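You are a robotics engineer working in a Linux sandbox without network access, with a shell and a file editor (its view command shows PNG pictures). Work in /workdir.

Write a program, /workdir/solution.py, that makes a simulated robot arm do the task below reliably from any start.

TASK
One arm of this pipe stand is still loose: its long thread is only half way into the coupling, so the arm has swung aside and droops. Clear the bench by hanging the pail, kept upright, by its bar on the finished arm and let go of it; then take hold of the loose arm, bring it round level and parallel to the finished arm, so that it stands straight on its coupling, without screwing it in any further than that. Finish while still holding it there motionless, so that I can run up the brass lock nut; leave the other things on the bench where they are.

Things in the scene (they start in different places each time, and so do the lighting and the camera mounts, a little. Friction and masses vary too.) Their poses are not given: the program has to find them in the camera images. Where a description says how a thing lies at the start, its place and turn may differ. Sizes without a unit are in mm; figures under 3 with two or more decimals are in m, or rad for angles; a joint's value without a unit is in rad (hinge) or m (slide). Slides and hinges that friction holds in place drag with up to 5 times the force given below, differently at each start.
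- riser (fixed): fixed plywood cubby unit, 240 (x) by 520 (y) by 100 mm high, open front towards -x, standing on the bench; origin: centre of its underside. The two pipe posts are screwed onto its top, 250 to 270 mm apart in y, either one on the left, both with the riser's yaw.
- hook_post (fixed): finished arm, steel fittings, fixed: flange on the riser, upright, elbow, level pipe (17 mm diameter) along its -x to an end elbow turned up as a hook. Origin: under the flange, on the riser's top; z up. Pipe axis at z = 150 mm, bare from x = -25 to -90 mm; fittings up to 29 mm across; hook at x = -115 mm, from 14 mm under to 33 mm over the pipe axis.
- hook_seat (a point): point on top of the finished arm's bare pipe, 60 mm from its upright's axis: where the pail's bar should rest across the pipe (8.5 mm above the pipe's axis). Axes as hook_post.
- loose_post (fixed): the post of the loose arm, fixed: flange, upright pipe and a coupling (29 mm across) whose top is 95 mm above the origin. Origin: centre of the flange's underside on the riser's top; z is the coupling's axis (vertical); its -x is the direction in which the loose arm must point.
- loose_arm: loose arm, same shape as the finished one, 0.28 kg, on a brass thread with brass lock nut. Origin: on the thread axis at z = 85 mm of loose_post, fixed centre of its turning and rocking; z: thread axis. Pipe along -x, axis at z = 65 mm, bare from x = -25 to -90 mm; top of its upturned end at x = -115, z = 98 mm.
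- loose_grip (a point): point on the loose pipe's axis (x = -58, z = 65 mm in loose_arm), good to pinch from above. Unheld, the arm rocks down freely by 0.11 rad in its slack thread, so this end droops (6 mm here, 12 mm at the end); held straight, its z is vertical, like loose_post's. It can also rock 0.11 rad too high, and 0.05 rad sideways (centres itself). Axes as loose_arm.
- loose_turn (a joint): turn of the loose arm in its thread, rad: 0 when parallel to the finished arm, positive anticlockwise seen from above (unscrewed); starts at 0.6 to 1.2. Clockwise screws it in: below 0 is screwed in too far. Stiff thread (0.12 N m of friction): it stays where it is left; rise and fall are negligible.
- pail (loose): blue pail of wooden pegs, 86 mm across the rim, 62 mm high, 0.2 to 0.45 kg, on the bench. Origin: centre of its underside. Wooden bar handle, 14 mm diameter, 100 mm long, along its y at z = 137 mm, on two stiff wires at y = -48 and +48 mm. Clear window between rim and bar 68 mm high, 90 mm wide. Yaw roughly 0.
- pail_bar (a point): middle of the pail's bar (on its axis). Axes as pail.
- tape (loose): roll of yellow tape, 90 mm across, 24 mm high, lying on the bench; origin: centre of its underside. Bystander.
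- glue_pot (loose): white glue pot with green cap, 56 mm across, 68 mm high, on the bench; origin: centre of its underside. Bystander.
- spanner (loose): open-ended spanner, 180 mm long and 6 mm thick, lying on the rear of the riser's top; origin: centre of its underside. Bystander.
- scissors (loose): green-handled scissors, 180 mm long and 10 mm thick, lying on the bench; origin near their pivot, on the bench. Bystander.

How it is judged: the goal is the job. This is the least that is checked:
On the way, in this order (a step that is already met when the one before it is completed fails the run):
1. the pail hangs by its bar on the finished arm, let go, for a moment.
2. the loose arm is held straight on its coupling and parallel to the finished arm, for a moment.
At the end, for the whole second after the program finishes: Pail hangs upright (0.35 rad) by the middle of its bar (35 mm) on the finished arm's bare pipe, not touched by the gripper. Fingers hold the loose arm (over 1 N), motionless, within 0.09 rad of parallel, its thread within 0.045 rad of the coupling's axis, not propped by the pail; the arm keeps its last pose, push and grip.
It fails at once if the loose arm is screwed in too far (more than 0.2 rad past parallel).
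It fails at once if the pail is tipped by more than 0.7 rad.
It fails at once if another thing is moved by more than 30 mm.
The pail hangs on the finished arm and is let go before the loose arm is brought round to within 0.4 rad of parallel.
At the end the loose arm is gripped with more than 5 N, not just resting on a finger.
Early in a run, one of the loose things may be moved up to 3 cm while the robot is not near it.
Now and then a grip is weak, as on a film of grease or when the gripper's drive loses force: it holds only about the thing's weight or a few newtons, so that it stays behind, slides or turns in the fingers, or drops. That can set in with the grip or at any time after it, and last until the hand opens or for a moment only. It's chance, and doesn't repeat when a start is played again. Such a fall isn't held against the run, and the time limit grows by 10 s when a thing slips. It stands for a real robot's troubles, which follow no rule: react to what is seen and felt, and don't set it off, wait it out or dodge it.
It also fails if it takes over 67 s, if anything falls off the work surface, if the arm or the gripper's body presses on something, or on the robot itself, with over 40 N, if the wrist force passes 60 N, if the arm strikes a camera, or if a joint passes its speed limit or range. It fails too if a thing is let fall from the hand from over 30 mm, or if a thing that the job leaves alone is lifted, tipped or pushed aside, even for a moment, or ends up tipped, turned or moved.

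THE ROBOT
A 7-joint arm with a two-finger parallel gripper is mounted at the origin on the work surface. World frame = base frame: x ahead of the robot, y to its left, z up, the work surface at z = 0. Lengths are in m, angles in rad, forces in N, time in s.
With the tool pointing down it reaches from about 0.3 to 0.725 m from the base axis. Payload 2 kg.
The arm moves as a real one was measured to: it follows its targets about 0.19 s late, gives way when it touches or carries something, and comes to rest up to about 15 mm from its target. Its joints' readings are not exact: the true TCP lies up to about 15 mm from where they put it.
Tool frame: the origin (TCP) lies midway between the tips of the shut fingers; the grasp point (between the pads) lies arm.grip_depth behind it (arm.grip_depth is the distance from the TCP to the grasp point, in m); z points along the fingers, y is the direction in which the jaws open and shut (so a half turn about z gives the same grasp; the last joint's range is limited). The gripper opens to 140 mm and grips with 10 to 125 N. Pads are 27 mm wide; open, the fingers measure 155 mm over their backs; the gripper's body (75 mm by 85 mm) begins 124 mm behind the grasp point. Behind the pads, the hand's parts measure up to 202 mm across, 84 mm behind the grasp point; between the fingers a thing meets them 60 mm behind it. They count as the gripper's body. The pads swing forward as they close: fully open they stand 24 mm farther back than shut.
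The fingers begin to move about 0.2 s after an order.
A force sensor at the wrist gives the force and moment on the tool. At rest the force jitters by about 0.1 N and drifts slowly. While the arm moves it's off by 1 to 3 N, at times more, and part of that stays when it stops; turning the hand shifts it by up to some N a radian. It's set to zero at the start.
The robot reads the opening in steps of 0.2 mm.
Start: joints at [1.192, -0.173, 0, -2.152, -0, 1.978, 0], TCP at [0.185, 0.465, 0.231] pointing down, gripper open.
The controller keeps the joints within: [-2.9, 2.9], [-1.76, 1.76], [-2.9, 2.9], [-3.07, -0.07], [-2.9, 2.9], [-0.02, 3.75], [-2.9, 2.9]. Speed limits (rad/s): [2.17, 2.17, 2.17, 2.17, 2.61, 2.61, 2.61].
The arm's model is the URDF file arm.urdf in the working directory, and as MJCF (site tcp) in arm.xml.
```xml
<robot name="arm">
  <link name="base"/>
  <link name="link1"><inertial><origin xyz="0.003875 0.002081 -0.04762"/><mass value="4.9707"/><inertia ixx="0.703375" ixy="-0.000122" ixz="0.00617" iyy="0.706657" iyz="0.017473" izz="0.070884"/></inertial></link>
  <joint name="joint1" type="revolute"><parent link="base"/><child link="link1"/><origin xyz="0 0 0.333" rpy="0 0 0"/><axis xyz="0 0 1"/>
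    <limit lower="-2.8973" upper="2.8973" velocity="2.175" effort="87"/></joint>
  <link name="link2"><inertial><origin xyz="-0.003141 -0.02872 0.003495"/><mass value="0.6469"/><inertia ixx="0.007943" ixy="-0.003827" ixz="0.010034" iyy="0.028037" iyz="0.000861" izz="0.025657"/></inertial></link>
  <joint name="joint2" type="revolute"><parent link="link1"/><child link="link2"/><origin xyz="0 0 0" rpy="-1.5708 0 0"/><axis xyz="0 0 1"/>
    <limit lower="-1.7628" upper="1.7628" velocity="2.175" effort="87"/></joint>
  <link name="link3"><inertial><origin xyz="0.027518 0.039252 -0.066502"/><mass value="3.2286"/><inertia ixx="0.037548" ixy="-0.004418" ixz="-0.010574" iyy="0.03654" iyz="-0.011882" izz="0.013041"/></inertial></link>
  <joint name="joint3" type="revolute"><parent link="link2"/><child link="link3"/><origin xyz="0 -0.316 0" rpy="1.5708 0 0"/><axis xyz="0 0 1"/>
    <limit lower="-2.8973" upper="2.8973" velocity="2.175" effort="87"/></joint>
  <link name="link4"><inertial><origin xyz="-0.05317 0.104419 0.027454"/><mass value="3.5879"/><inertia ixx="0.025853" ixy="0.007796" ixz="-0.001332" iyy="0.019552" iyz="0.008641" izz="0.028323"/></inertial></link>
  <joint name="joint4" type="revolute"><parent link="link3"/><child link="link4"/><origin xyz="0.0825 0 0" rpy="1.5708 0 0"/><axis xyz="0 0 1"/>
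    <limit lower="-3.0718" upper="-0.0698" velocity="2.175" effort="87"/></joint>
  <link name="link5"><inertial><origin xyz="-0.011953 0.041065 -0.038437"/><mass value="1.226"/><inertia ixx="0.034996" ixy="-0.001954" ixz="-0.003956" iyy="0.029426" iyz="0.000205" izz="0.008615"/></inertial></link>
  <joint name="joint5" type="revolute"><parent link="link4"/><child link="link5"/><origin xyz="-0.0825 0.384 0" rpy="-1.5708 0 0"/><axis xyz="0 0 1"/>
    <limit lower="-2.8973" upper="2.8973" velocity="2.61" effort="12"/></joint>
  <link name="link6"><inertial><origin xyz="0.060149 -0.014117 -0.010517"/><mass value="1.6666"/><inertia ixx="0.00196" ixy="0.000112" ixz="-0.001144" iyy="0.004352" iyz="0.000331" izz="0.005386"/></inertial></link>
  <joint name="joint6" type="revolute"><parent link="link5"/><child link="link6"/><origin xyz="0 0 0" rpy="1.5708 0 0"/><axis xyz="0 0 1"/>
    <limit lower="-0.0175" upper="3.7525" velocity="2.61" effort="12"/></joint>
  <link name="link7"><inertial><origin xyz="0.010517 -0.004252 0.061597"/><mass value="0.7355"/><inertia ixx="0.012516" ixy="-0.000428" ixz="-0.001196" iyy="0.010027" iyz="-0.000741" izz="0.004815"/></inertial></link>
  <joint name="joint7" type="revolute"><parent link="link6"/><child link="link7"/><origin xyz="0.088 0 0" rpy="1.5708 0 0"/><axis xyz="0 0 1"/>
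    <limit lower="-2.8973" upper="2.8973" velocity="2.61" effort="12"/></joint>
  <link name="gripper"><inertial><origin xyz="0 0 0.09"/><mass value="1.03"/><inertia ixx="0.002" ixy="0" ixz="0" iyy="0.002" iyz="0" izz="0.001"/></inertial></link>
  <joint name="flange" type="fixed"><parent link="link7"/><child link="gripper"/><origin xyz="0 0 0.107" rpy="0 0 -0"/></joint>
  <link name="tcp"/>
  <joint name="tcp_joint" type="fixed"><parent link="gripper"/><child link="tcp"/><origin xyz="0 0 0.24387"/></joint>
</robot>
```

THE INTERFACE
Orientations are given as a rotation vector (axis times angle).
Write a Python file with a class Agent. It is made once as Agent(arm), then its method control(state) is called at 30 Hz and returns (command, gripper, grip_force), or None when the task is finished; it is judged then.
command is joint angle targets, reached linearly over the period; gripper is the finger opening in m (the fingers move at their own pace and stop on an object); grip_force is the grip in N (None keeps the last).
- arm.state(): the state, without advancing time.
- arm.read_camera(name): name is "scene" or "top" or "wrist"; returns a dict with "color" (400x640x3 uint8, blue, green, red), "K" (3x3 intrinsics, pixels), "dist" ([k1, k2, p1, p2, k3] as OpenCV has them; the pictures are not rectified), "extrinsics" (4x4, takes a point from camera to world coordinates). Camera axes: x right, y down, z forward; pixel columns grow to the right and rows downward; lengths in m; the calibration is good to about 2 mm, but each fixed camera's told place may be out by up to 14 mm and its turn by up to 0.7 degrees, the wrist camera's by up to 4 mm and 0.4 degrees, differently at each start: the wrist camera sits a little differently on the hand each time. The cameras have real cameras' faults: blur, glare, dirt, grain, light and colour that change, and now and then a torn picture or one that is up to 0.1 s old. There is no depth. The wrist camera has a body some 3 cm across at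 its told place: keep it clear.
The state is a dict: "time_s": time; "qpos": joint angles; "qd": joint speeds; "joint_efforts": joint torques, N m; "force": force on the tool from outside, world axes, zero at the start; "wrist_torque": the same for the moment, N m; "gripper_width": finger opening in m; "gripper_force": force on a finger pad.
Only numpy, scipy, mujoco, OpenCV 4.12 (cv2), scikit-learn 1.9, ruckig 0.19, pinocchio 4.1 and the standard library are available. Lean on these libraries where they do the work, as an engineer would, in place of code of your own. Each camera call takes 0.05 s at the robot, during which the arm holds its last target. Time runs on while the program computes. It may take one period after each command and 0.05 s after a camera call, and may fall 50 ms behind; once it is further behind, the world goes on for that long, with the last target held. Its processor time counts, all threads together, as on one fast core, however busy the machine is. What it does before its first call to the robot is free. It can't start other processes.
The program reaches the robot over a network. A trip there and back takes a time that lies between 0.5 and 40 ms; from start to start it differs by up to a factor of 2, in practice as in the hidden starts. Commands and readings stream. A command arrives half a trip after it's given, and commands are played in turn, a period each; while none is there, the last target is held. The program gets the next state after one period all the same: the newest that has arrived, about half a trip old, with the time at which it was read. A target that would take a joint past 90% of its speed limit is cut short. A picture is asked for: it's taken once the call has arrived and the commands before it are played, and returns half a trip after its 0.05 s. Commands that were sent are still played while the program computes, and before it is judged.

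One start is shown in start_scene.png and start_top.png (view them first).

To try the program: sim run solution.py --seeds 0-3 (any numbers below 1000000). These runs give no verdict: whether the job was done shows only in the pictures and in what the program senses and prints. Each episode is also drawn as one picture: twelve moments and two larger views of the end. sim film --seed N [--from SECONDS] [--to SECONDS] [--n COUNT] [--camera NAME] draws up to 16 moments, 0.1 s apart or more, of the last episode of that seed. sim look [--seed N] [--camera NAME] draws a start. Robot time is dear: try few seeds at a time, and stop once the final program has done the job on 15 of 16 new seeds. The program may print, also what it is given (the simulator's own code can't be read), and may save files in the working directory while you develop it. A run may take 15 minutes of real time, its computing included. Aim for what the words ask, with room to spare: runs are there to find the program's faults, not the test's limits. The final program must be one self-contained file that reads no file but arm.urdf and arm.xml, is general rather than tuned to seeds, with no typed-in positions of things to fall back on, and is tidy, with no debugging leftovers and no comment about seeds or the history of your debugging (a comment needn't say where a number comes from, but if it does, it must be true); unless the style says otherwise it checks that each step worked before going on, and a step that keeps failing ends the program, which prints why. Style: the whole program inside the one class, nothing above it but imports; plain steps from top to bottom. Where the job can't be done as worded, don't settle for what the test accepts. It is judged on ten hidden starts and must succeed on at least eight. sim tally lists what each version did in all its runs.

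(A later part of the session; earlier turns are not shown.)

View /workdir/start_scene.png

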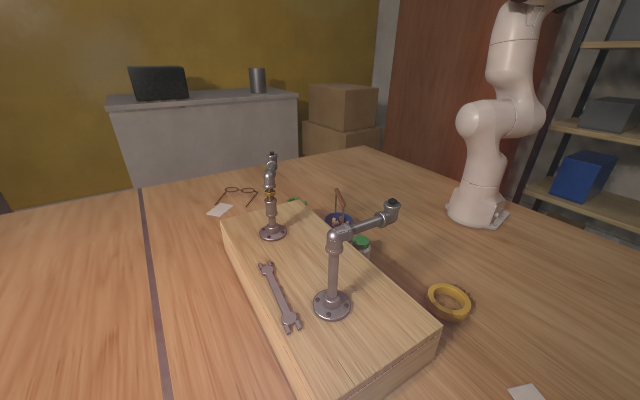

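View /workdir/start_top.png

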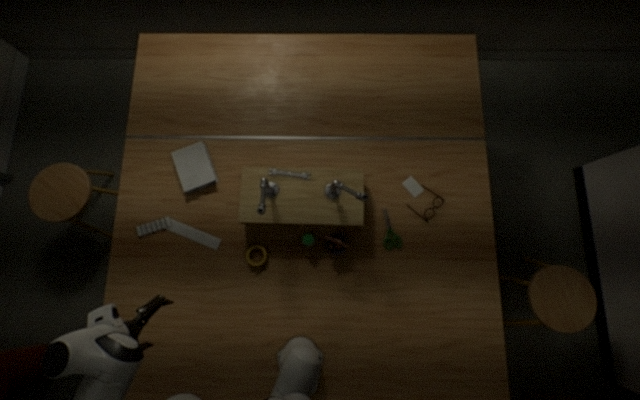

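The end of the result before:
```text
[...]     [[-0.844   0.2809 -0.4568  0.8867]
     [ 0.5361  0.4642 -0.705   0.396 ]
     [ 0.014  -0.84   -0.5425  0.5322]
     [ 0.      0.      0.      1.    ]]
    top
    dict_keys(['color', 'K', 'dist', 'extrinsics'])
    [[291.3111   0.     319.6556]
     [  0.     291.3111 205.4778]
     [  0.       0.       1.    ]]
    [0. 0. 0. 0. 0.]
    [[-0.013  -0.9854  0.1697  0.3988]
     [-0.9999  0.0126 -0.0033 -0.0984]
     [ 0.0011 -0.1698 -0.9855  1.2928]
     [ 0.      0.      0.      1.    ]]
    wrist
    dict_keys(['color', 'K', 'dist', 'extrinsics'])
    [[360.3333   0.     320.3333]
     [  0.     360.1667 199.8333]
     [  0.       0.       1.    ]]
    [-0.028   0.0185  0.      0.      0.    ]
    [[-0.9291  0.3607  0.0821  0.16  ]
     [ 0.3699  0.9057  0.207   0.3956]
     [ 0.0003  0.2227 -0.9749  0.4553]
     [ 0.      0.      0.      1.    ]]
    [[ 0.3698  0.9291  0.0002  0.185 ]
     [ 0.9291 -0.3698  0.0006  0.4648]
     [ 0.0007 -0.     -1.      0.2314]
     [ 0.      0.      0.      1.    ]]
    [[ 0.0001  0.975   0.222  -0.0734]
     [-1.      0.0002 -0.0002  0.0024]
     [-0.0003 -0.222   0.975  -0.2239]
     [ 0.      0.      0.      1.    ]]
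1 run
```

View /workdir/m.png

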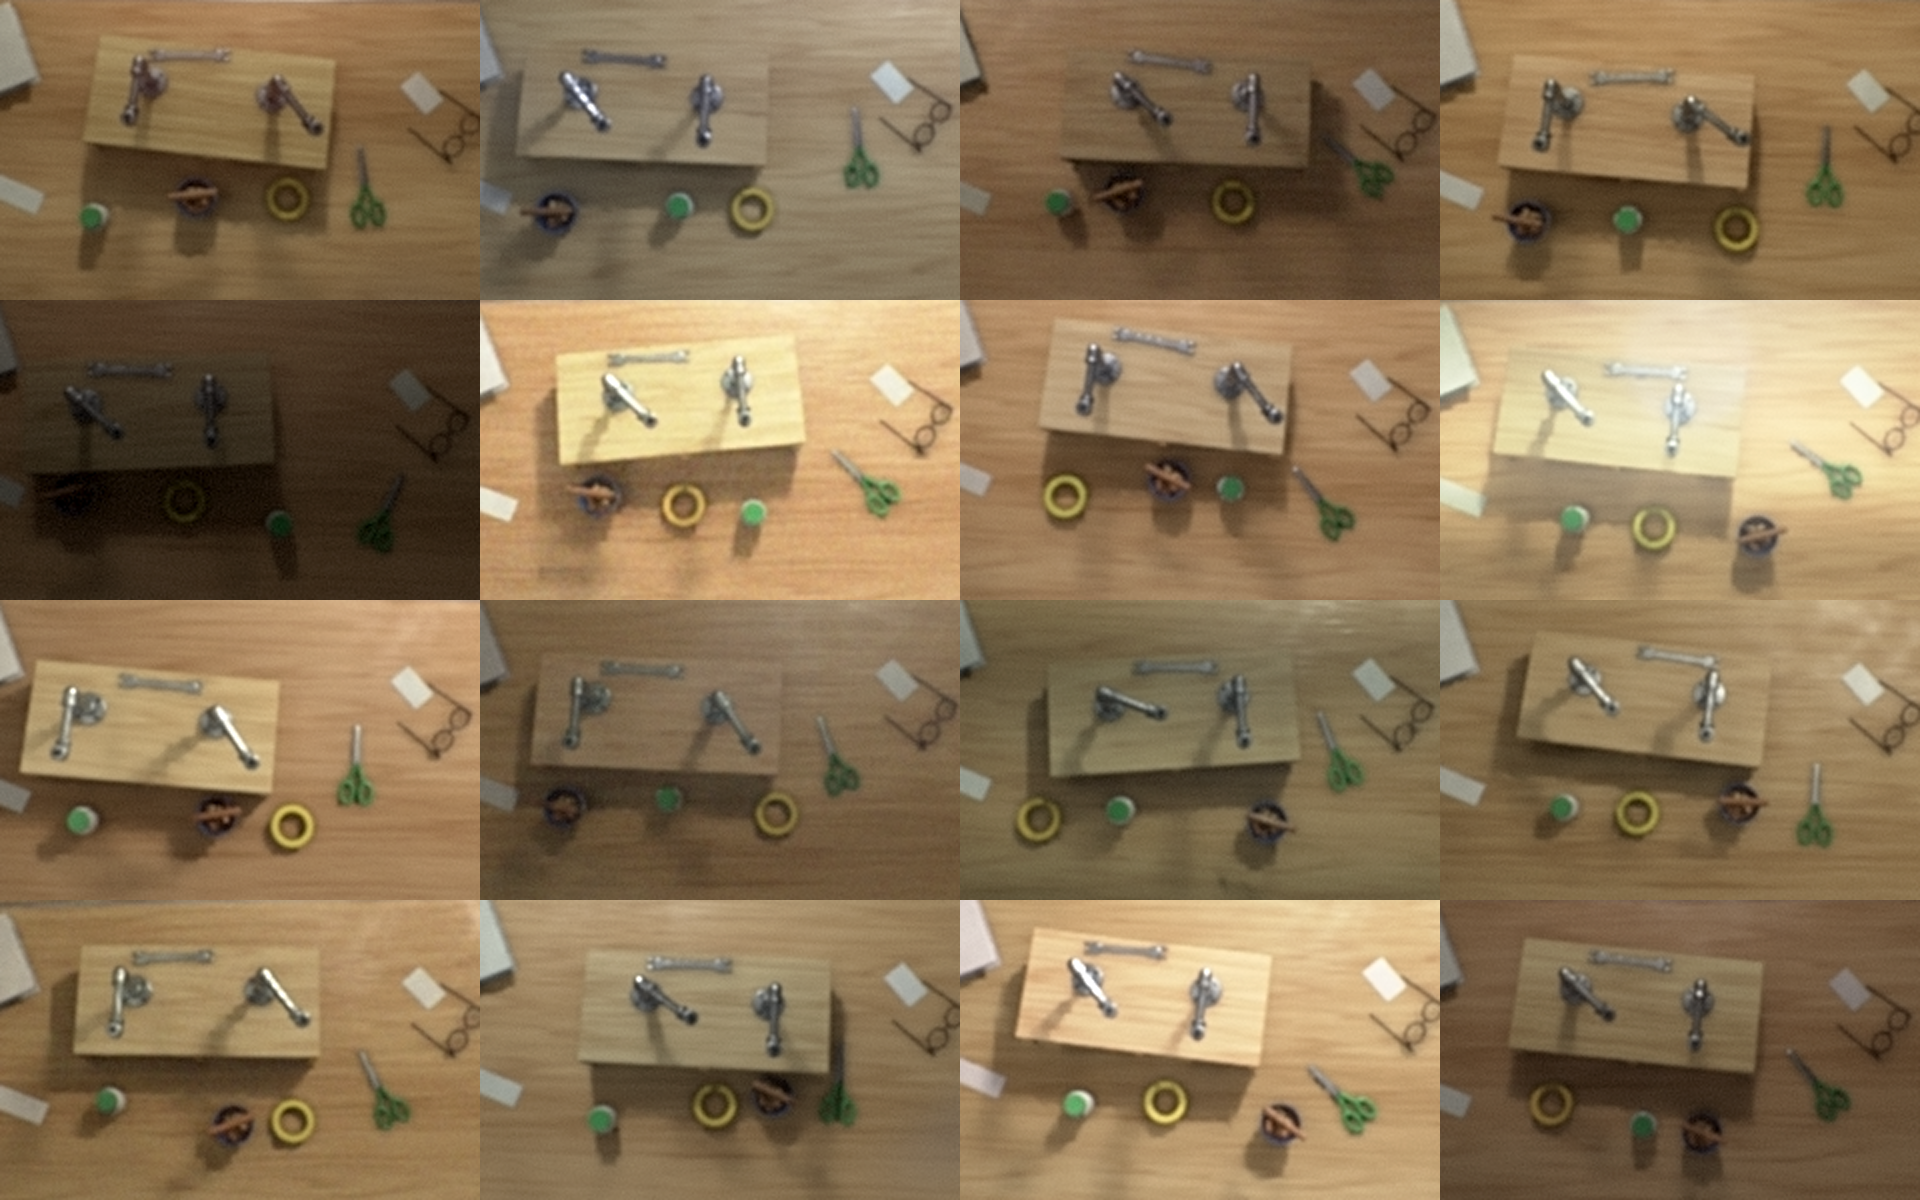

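```bash
cd /workdir; mkdir -p d; cat > p1.py <<'E'
import numpy as np, mujoco, pickle, time, os
from scipy.spatial.transform import Rotation as Rot
class Agent:
    def __init__(s,arm):
        s.arm=arm; s.m=mujoco.MjModel.from_xml_path('arm.xml'); s.d=mujoco.MjData(s.m); s.g=s.run(); s.log=[]; s.pics=[]; s.w=0.14
    def fk(s,q):
        s.d.qpos[:]=q; mujoco.mj_kinematics(s.m,s.d); mujoco.mj_comPos(s.m,s.d)
        return s.d.site_xpos[0].copy(), s.d.site_xmat[0].reshape(3,3).copy()
    def ik(s,p,R,q):
        q=q.copy(); J=np.zeros((6,7))
        for _ in range(30):
            a,B=s.fk(q); e=np.r_[p-a,Rot.from_matrix(R@B.T).as_rotvec()]
            if np.abs(e).max()<1e-5: break
            mujoco.mj_jacSite(s.m,s.d,J[:3],J[3:],0); J[:,2]=0
            q+=J.T@np.linalg.solve(J@J.T+1e-4*np.eye(6),e)
        return q
    def control(s,st):
        s.st=st
        try: next(s.g)
        except StopIteration:
            pickle.dump((s.log,s.pics),open(f'd/p1_{len(os.listdir("d"))}.pk','wb')); return None
        s.log.append(dict(st,cmd=s.q.copy())); return s.q,s.w,40
    def move(s,p,yaw,T,tilt=0):
        R=(Rot.from_euler('z',yaw)*Rot.from_euler('y',-tilt)*Rot.from_euler('x',np.pi)).as_matrix()
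        q0=s.q.copy(); q1=s.ik(np.array(p),R,q0); n=int(T*30)
        for i in range(1,n+1):
            u=i/n; s.q=q0+(q1-q0)*(10*u**3-15*u**4+6*u**5); yield
        for i in range(18): yield
        c=s.arm.read_camera('wrist'); s.pics.append((c,s.arm.state()))
        print(np.round(s.fk(s.st['qpos'])[0]-p,4),np.round(s.st['qpos']-s.q,4),np.round(s.st['force'],2))
    def run(s):
        s.q=s.st['qpos'].copy()
        s.pics.append((s.arm.read_camera('top'),s.st)); s.pics.append((s.arm.read_camera('scene'),s.st))
        yield from s.move([0.50,0.12,0.44],0,2.2)
        yield from s.move([0.50,-0.12,0.44],0,1.2)
        yield from s.move([0.62,-0.13,0.35],0,1.2)
        yield from s.move([0.62,0.13,0.35],0,1.2)
        yield from s.move([0.48,0.13,0.33],0,1.)
        s.w=0.1
        yield from s.move([0.48,-0.13,0.33],0,1.2)
E
sim run p1.py --seeds 8-9; python3 -c "
import cv2,numpy as np,pickle
for k in (0,1):
  l,p=pickle.load(open(f'd/p1_{k}.pk','rb'))
  im=[c['color'] for c,_ in p[2:]]
  cv2.imwrite(f'm{k}.png',np.vstack([np.hstack(im[:3]),np.hstack(im[3:])]))
cv2.imwrite('m.png',np.vstack([cv2.imread('m0.png'),cv2.imread('m1.png')]))"
```

View /workdir/m.png

```text
seed 8: ran (13.57 s)
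  peaks (forces smoothed over 0.04 s; joint_speed as a share of its limit): {'wrist_N': 2.2, 'joint_speed': 0.47}
  printed:
    [ 0.0017 -0.0011 -0.0053] [ 0.0075 -0.0158 -0.0101 -0.0352  0.      0.0305 -0.0188] [-0.89  2.06 -0.02]
    [ 0.0029 -0.0001 -0.0055] [ 0.0055 -0.0106 -0.0043 -0.0297  0.      0.0297  0.0136] [-0.76  2.33  0.13]
    [-0.0045 -0.0015 -0.0039] [-0.0049 -0.0121  0.0012 -0.0263  0.      0.009  -0.0153] [-0.88  2.21  0.02]
    [-0.0041 -0.0001 -0.0045] [-0.0002 -0.0111  0.0014 -0.0261  0.      0.0091 -0.0144] [-0.79  2.36  0.06]
    [ 0.0023 -0.0016 -0.0016] [-0.0063  0.0263  0.0019  0.0277  0.     -0.0205 -0.0193] [-0.88  2.46  0.42]
    [ 0.0028 -0.0003 -0.0014] [ 0.004   0.0263 -0.0033  0.0276  0.     -0.0177  0.0137] [-0.88  2.22  0.14]
seed 9: ran (13.56 s)
  peaks (forces smoothed over 0.04 s; joint_speed as a share of its limit): {'wrist_N': 2.2, 'joint_speed': 0.47}
  printed:
    [ 0.0017 -0.0011 -0.0053] [ 0.0075 -0.0158 -0.0101 -0.0352  0.      0.0305 -0.0188] [-0.98 -0.63 -0.19]
    [ 0.0029 -0.0001 -0.0055] [ 0.0055 -0.0106 -0.0043 -0.0297  0.      0.0297  0.0136] [-0.88 -1.04 -0.08]
    [-0.0045 -0.0015 -0.0039] [-0.0049 -0.0121  0.0012 -0.0263  0.      0.009  -0.0153] [-0.9  -0.78 -0.17]
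    [-0.0041 -0.0001 -0.0045] [-0.0002 -0.0111  0.0014 -0.0261  0.      0.0091 -0.0144] [-1.34 -0.84 -0.07]
    [ 0.0023 -0.0016 -0.0016] [-0.0063  0.0263  0.0019  0.0277  0.     -0.0205 -0.0193] [-0.9  -0.93 -0.06]
    [ 0.0028 -0.0003 -0.0014] [ 0.004   0.0263 -0.0033  0.0276  0.     -0.0177  0.0137] [-1.13 -1.09 -0.27]
seed 8 drawn, picture: /workdir/pics/film_3_8.png
seed 9 drawn, picture: /workdir/pics/film_3_9.png
2 run
```

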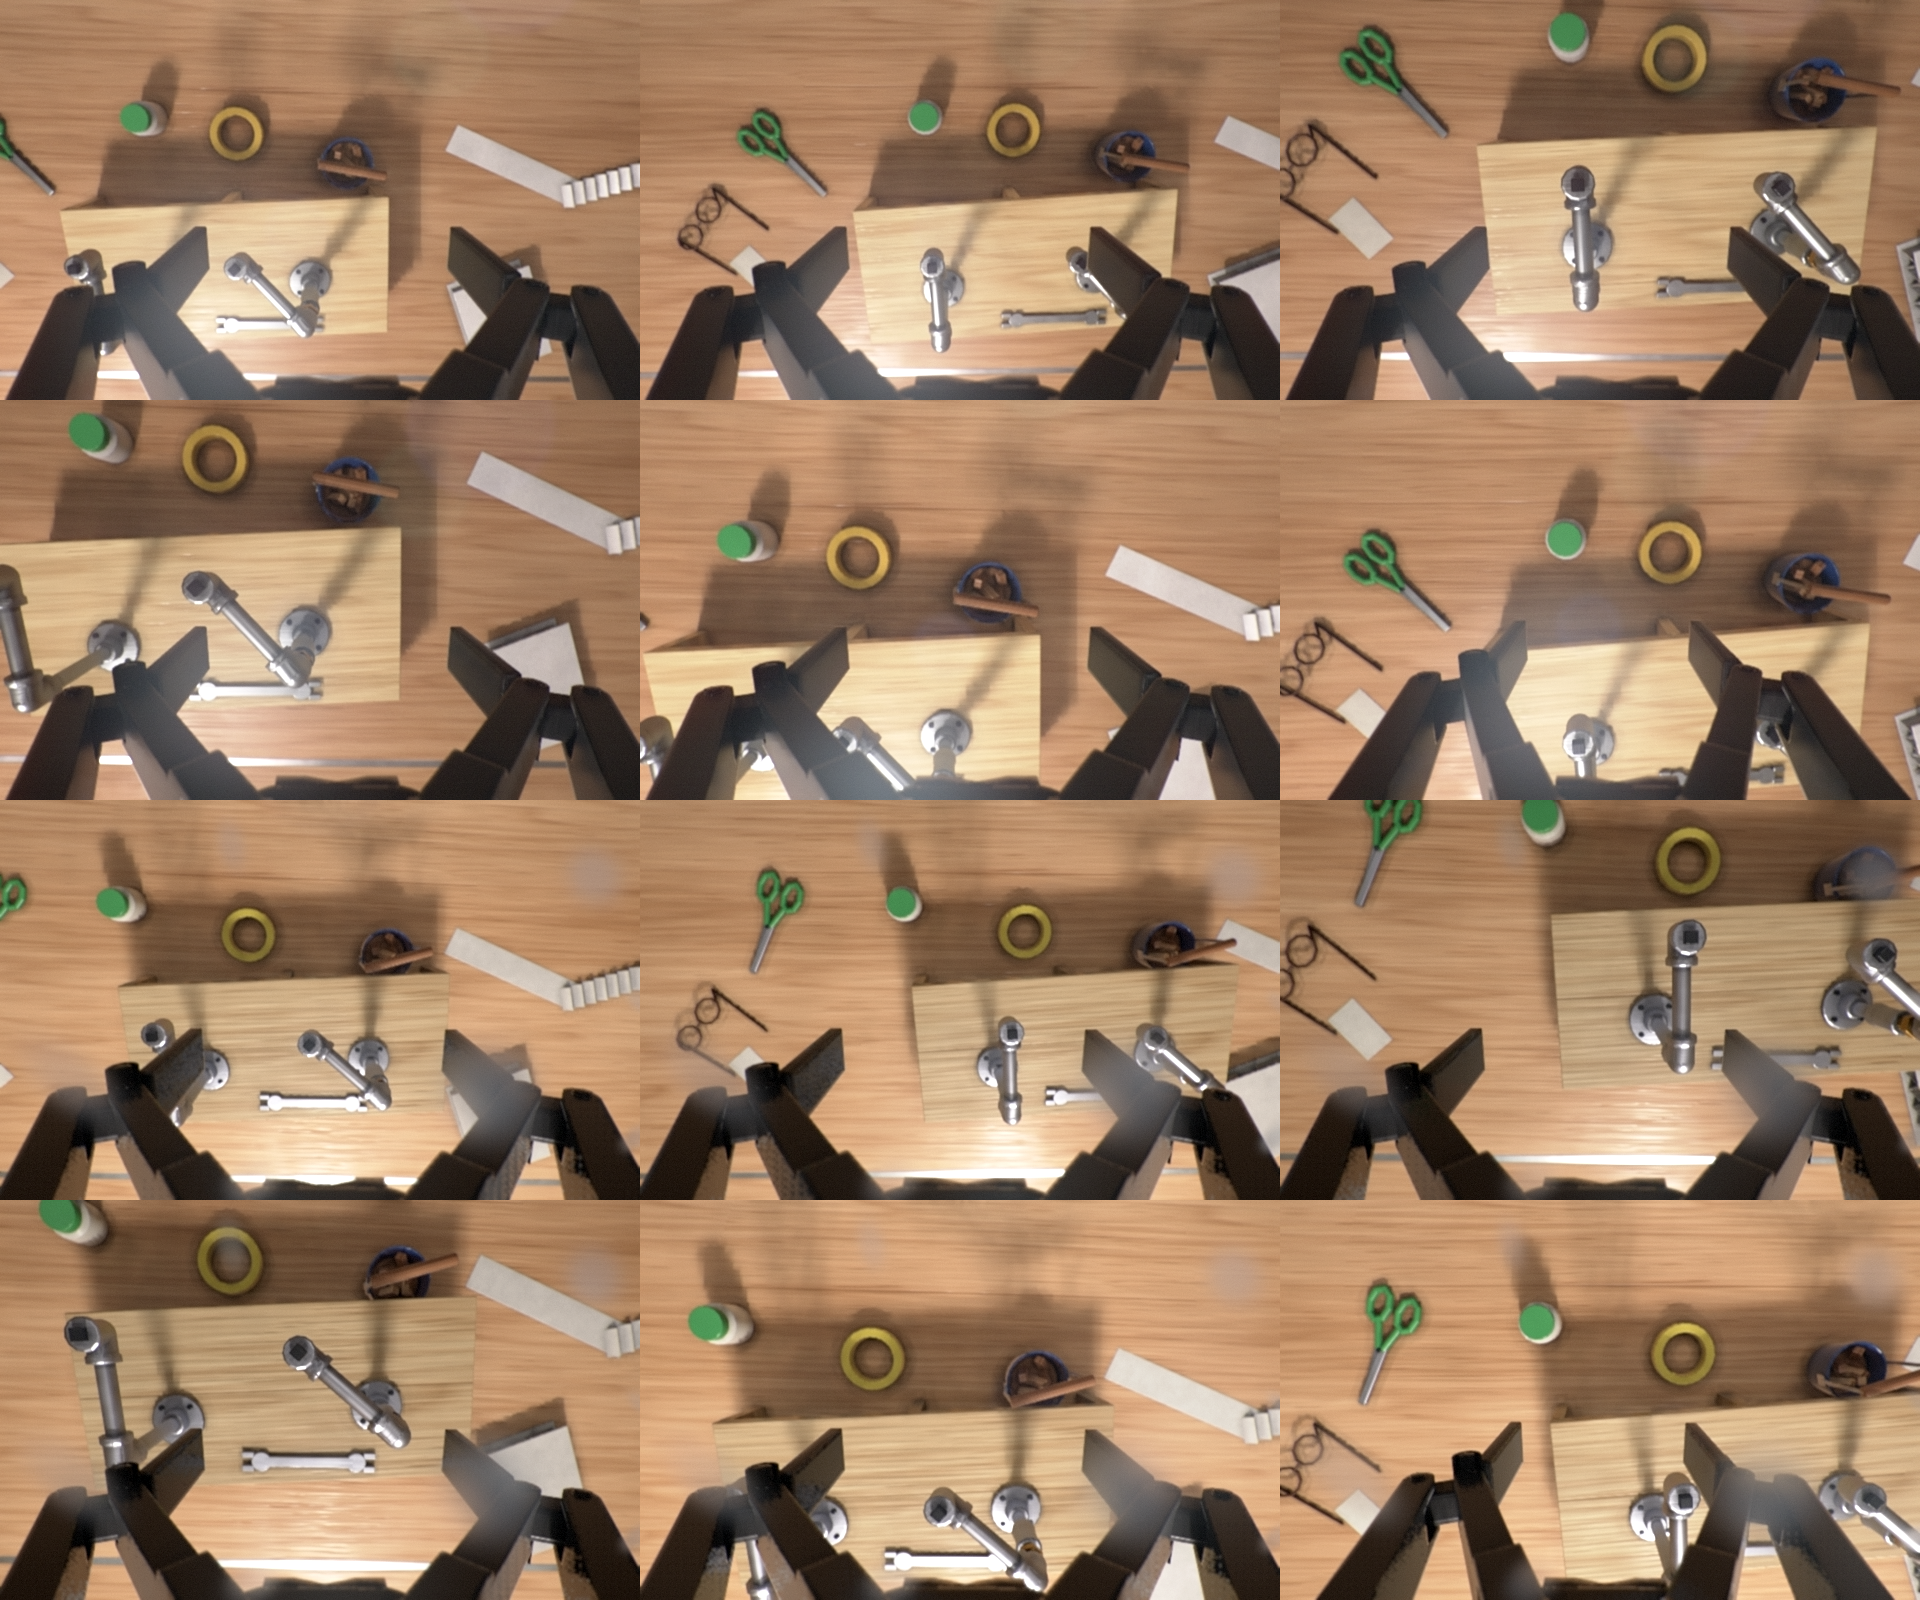

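```bash
cd /workdir; cat > an.py <<'E'
import pickle,numpy as np,mujoco,cv2
np.set_printoptions(precision=3,suppress=True,linewidth=170)
l,p=pickle.load(open('d/p1_0.pk','rb'))
m=mujoco.MjModel.from_xml_path('arm.xml');d=mujoco.MjData(m)
t=np.array([x['time_s'] for x in l]);q=np.array([x['qpos'] for x in l]);c=np.array([x['cmd'] for x in l]);qd=np.array([x['qd'] for x in l]);ta=np.array([x['joint_efforts'] for x in l])
G=[];Js=[]
for a in q:
    d.qpos[:]=a;d.qvel[:]=0;mujoco.mj_forward(m,d);G.append(d.qfrc_bias.copy())
G=np.array(G)
def plot(series,name,t,H=170):
    out=[]
    for ys in series:
        im=np.full((H,1500,3),255,np.uint8);lo=min(y.min() for y in ys);hi=max(y.max() for y in ys)+1e-9
        for y,col in zip(ys,[(255,0,0),(0,0,255),(0,150,0)]):
            cv2.polylines(im,[np.c_[(t-t[0])/(t[-1]-t[0])*1499,(H-5)-(y-lo)/(hi-lo)*(H-10)].astype(np.int32)],False,col,1,cv2.LINE_AA)
        cv2.putText(im,f'{lo:.4f} {hi:.4f}',(5,15),0,.5,(0,0,0));im[-1]=0;out.append(im)
    cv2.imwrite(name,np.vstack(out))
plot([[c[:,j]-q[:,j],qd[:,j]*.19,(ta-G)[:,j]/30] for j in range(7)],'m.png',t)
print(np.diff(t)[:20]); print(q[-8:],qd[-4:], (ta-G)[-4:])
for c_,s in p[2:]:
    d.qpos[:]=s['qpos'];mujoco.mj_forward(m,d);T=np.eye(4);T[:3,:3]=d.site_xmat[0].reshape(3,3);T[:3,3]=d.site_xpos[0]
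    print((np.linalg.inv(T)@c_['extrinsics'])[:3].ravel()*1000)
E
python3 an.py
```

View /workdir/m.png

```text
[0.175 0.033 0.033 0.033 0.033 0.033 0.033 0.033 0.033 0.033 0.033 0.033 0.033 0.033 0.033 0.033 0.033 0.033 0.033 0.033]
[[-0.26  -0.177 -0.005 -1.902 -0.     1.709 -0.251]
 [-0.26  -0.177 -0.004 -1.902  0.     1.709 -0.251]
 [-0.26  -0.177 -0.004 -1.902  0.     1.709 -0.251]
 [-0.26  -0.177 -0.004 -1.902  0.     1.709 -0.251]
 [-0.26  -0.177 -0.003 -1.902  0.     1.709 -0.251]
 [-0.26  -0.177 -0.003 -1.902  0.     1.709 -0.251]
 [-0.26  -0.177 -0.003 -1.902 -0.     1.709 -0.251]
 [-0.26  -0.177 -0.003 -1.902 -0.     1.709 -0.251]] [[-0.001  0.     0.003  0.001  0.    -0.001 -0.   ]
 [ 0.001  0.001  0.001 -0.001  0.     0.    -0.   ]
 [-0.     0.    -0.001 -0.     0.    -0.    -0.   ]
 [ 0.001 -0.001 -0.    -0.001  0.001  0.     0.001]] [[-0.071 -1.966  0.21  -0.415 -0.011  0.423 -0.348]
 [-0.029 -1.963  0.258 -0.418  0.     0.421 -0.354]
 [-0.024 -1.966  0.264 -0.412 -0.004  0.421 -0.353]
 [-0.025 -1.966  0.268 -0.413 -0.002  0.424 -0.353]]
[    0.098   975.048   221.993   -73.35  -1000.        0.155    -0.242     2.354    -0.27   -221.993   975.048  -223.857]
[    0.122   975.042   222.02    -73.36  -1000.        0.18     -0.244     2.354    -0.278  -222.02    975.042  -223.898]
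[    0.116   975.042   222.02    -73.36  -1000.        0.176    -0.246     2.352    -0.279  -222.02    975.042  -223.898]
[    0.123   975.042   222.022   -73.36  -1000.        0.18     -0.24      2.356    -0.274  -222.022   975.042  -223.897]
[    0.115   975.06    221.943   -73.37  -1000.        0.169    -0.223     2.359    -0.255  -221.943   975.06   -223.898]
[    0.121   975.042   222.021   -73.36  -1000.        0.18     -0.243     2.355    -0.277  -222.021   975.042  -223.898]
```

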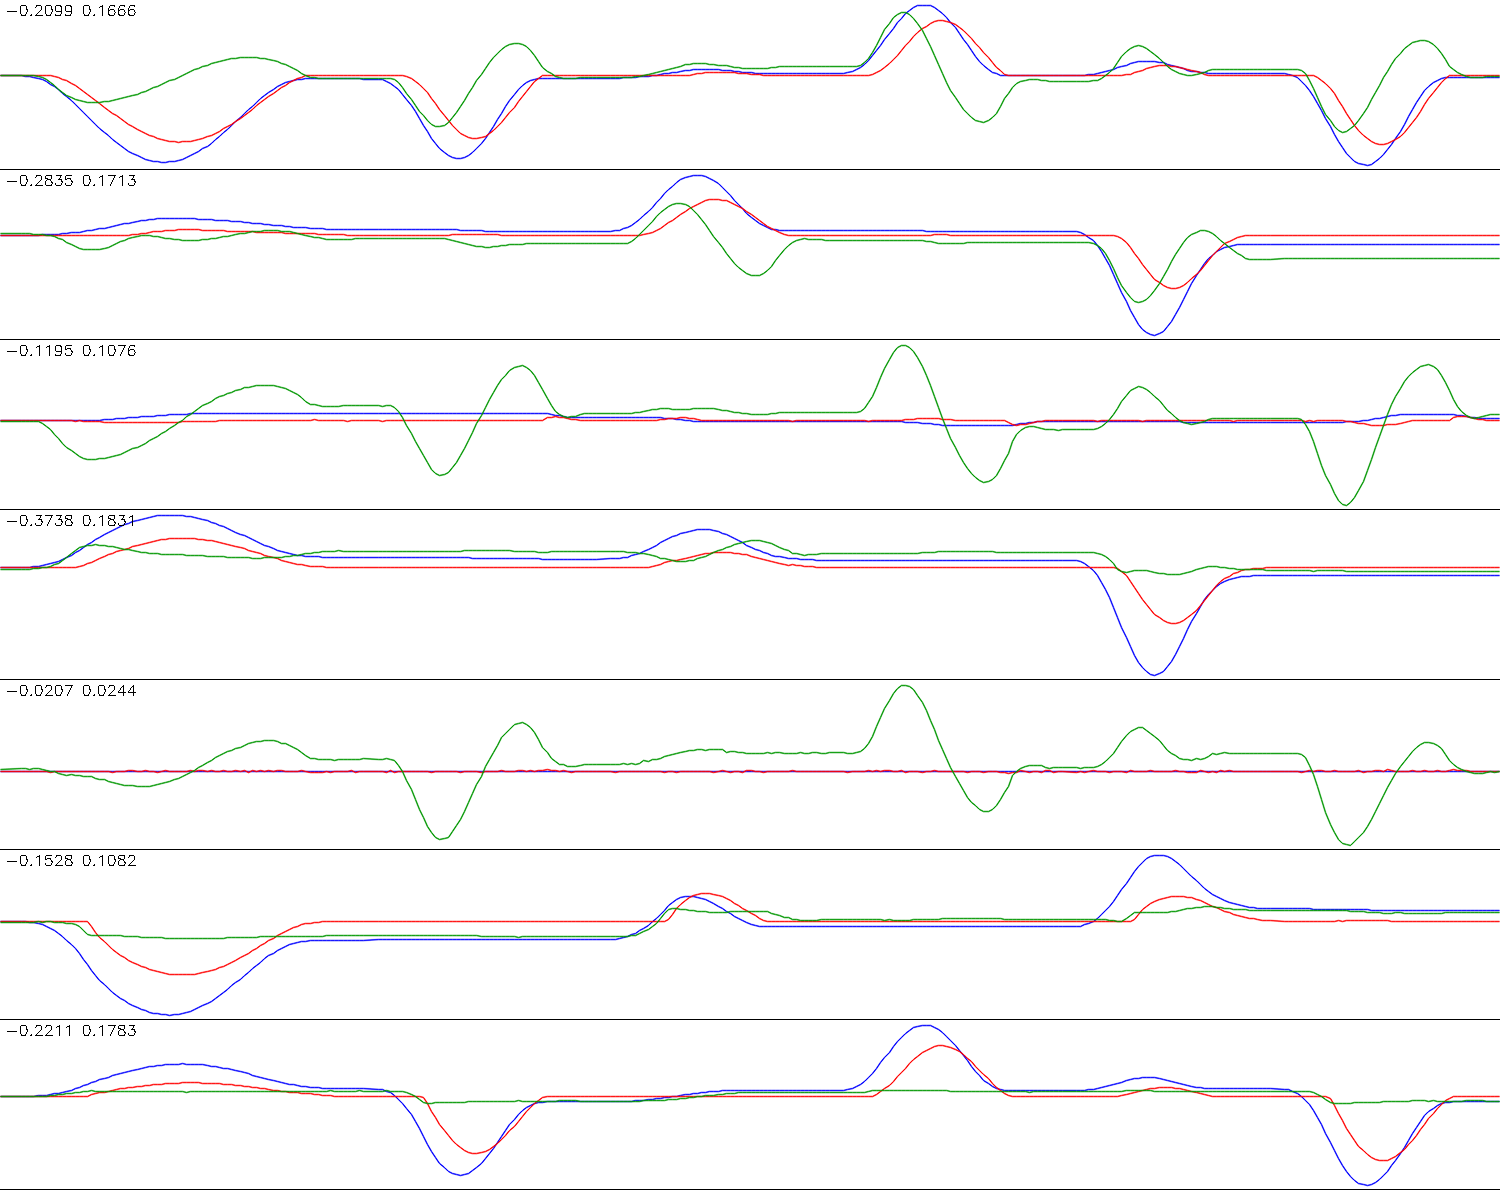

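```bash
cd /workdir; cat >> an.py <<'E'
from scipy.optimize import least_squares
Js=[];
for a in q:
    d.qpos[:]=a;mujoco.mj_forward(m,d);J=np.zeros((6,7));mujoco.mj_jacSite(m,d,J[:3],J[3:],0);Js.append((J,d.site_xmat[0].reshape(3,3)[:,2].copy()))
J0=np.array([a for a,b in Js]);Z=np.array([b for a,b in Js])
def res(x):
    cc=np.array([np.interp(t-x[18],t,c[:,j]) for j in range(7)]).T
    J=J0.copy(); J[:,:3]+=np.cross(J0[:,3:].transpose(0,2,1),(-x[19]*Z)[:,None]).transpose(0,2,1)
    Kx=np.r_[[x[14]]*3,[x[15]]*3];Dx=np.r_[[x[16]]*3,[x[17]]*3]
    e=cc-q
    tau=x[:7]*e-x[7:14]*qd+np.einsum('nij,ni->nj',J,Kx*np.einsum('nij,nj->ni',J,e)-Dx*np.einsum('nij,nj->ni',J,qd))
    return (tau-(ta-G)).ravel()
x0=np.r_[40,30,50,25,35,25,10,4,6,5,5,3,2,1,400,15,37,2,.05,.24]
r=least_squares(res,x0,loss='soft_l1',f_scale=.1);print(r.x,res(r.x).reshape(-1,7).std(0))
qdd=np.gradient(qd,t,axis=0);F=[]
for a,b,e,u in zip(q,qd,qdd,ta):
    d.qpos[:]=a;d.qvel[:]=b;d.qacc[:]=e;mujoco.mj_inverse(m,d);F.append(u-d.qfrc_inverse)
F=np.array(F)
for j in range(7):
    k=abs(qd[:,j])>.02
    if k.sum()>5:print(j,np.linalg.lstsq(np.c_[np.sign(qd[k,j]),qd[k,j],np.ones(k.sum())],F[k,j],rcond=None)[0])
plot([[F[:,j],qd[:,j]] for j in range(7)],'m.png',t)
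E
python3 an.py | tail -9
```

View /workdir/m.png

```text
[    0.121   975.042   222.021   -73.36  -1000.        0.18     -0.243     2.355    -0.277  -222.021   975.042  -223.898]
[   40.278    29.996    48.298    25.502 -6917.509    26.065     9.617     4.912     7.536     4.829     5.979    -0.417     2.358     1.094   403.149    14.273
    36.653     1.896     0.141     0.239] [0.039 0.047 0.04  0.033 0.021 0.016 0.015]
0 [ 0.709 -0.464  0.099]
1 [ 1.19  -0.186 -1.264]
2 [ 0.45  -0.611 -0.02 ]
3 [ 1.038 -0.25   0.58 ]
5 [ 0.618  0.008 -0.098]
6 [ 0.384  0.031 -0.006]
```

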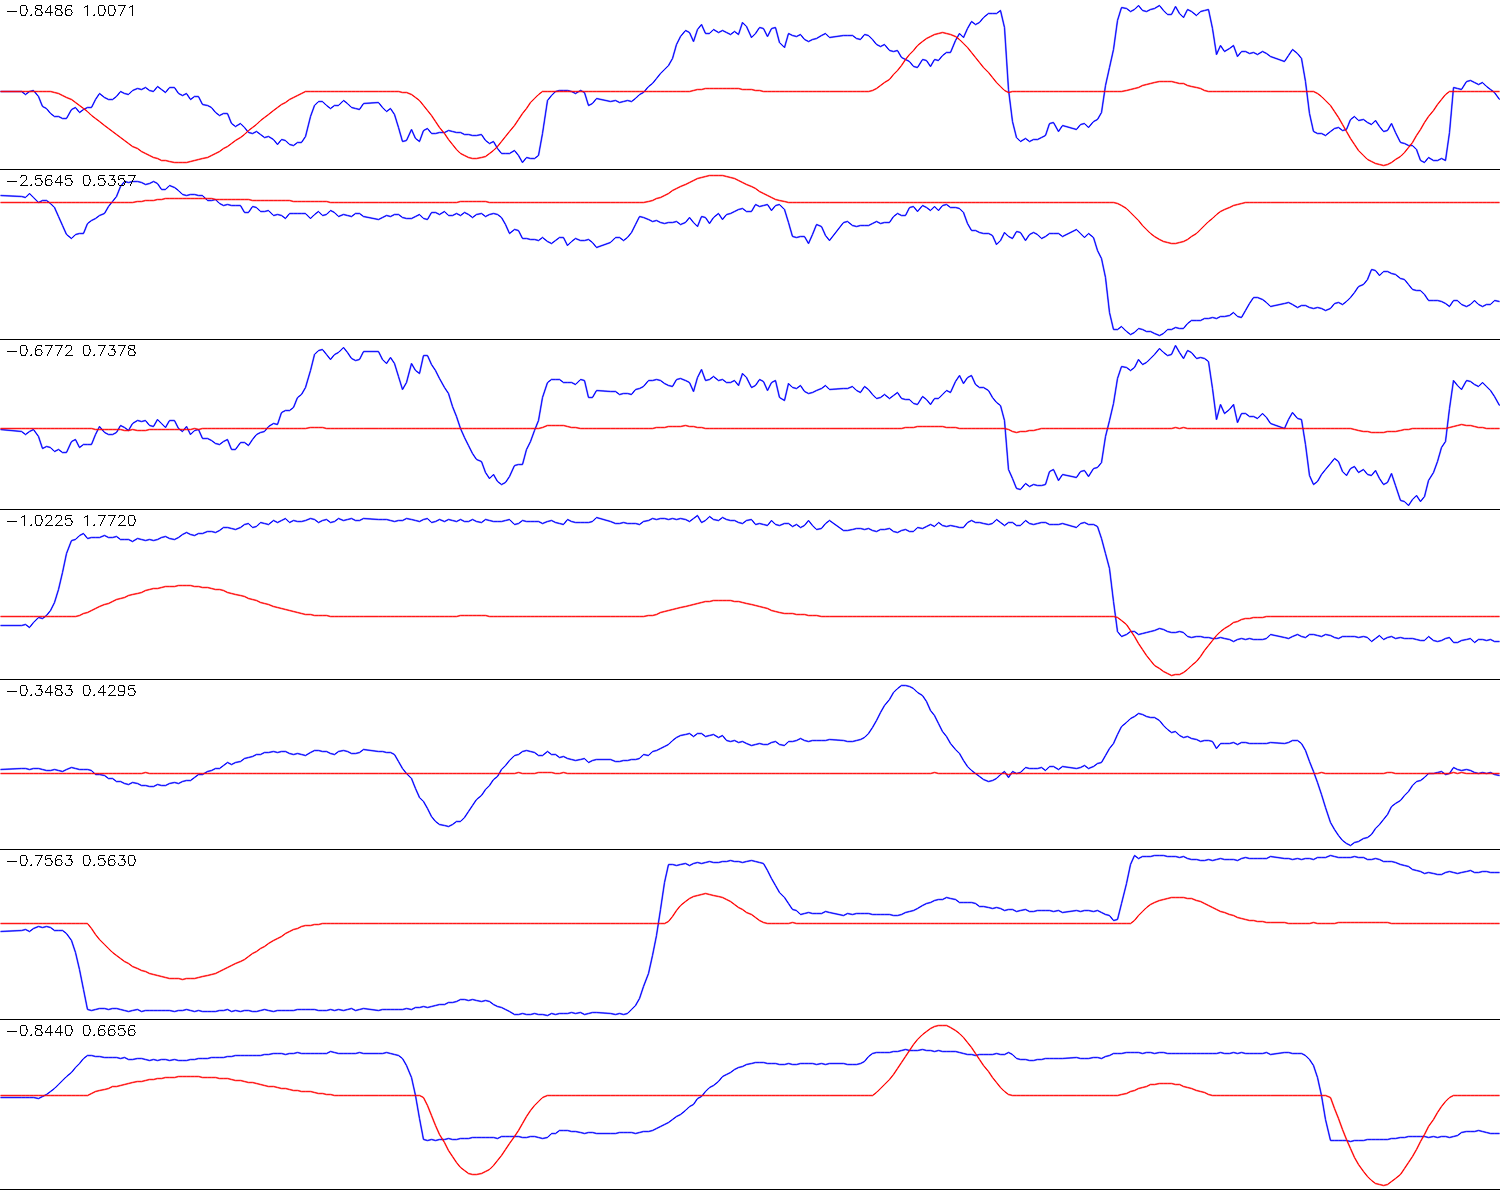

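```bash
cd /workdir; python3 -c "
import cv2,numpy as np,pickle
A=[c['color'] for c,_ in pickle.load(open('d/p1_0.pk','rb'))[1]]
B=[c['color'] for c,_ in pickle.load(open('d/p1_1.pk','rb'))[1]]
z=lambda im,x,y,s=160:cv2.resize(im[y:y+s,x:x+s],(640,640),interpolation=cv2.INTER_CUBIC)
cv2.imwrite('m.png',np.vstack([np.hstack([z(A[4],220,160),z(A[5],175,150),z(A[6],915-640,130)]),np.hstack([z(B[5],50,110),z(B[5],270,110),z(A[1],250,130,200)])]))"
```

View /workdir/m.png

View /workdir/pics/film_3_9.png

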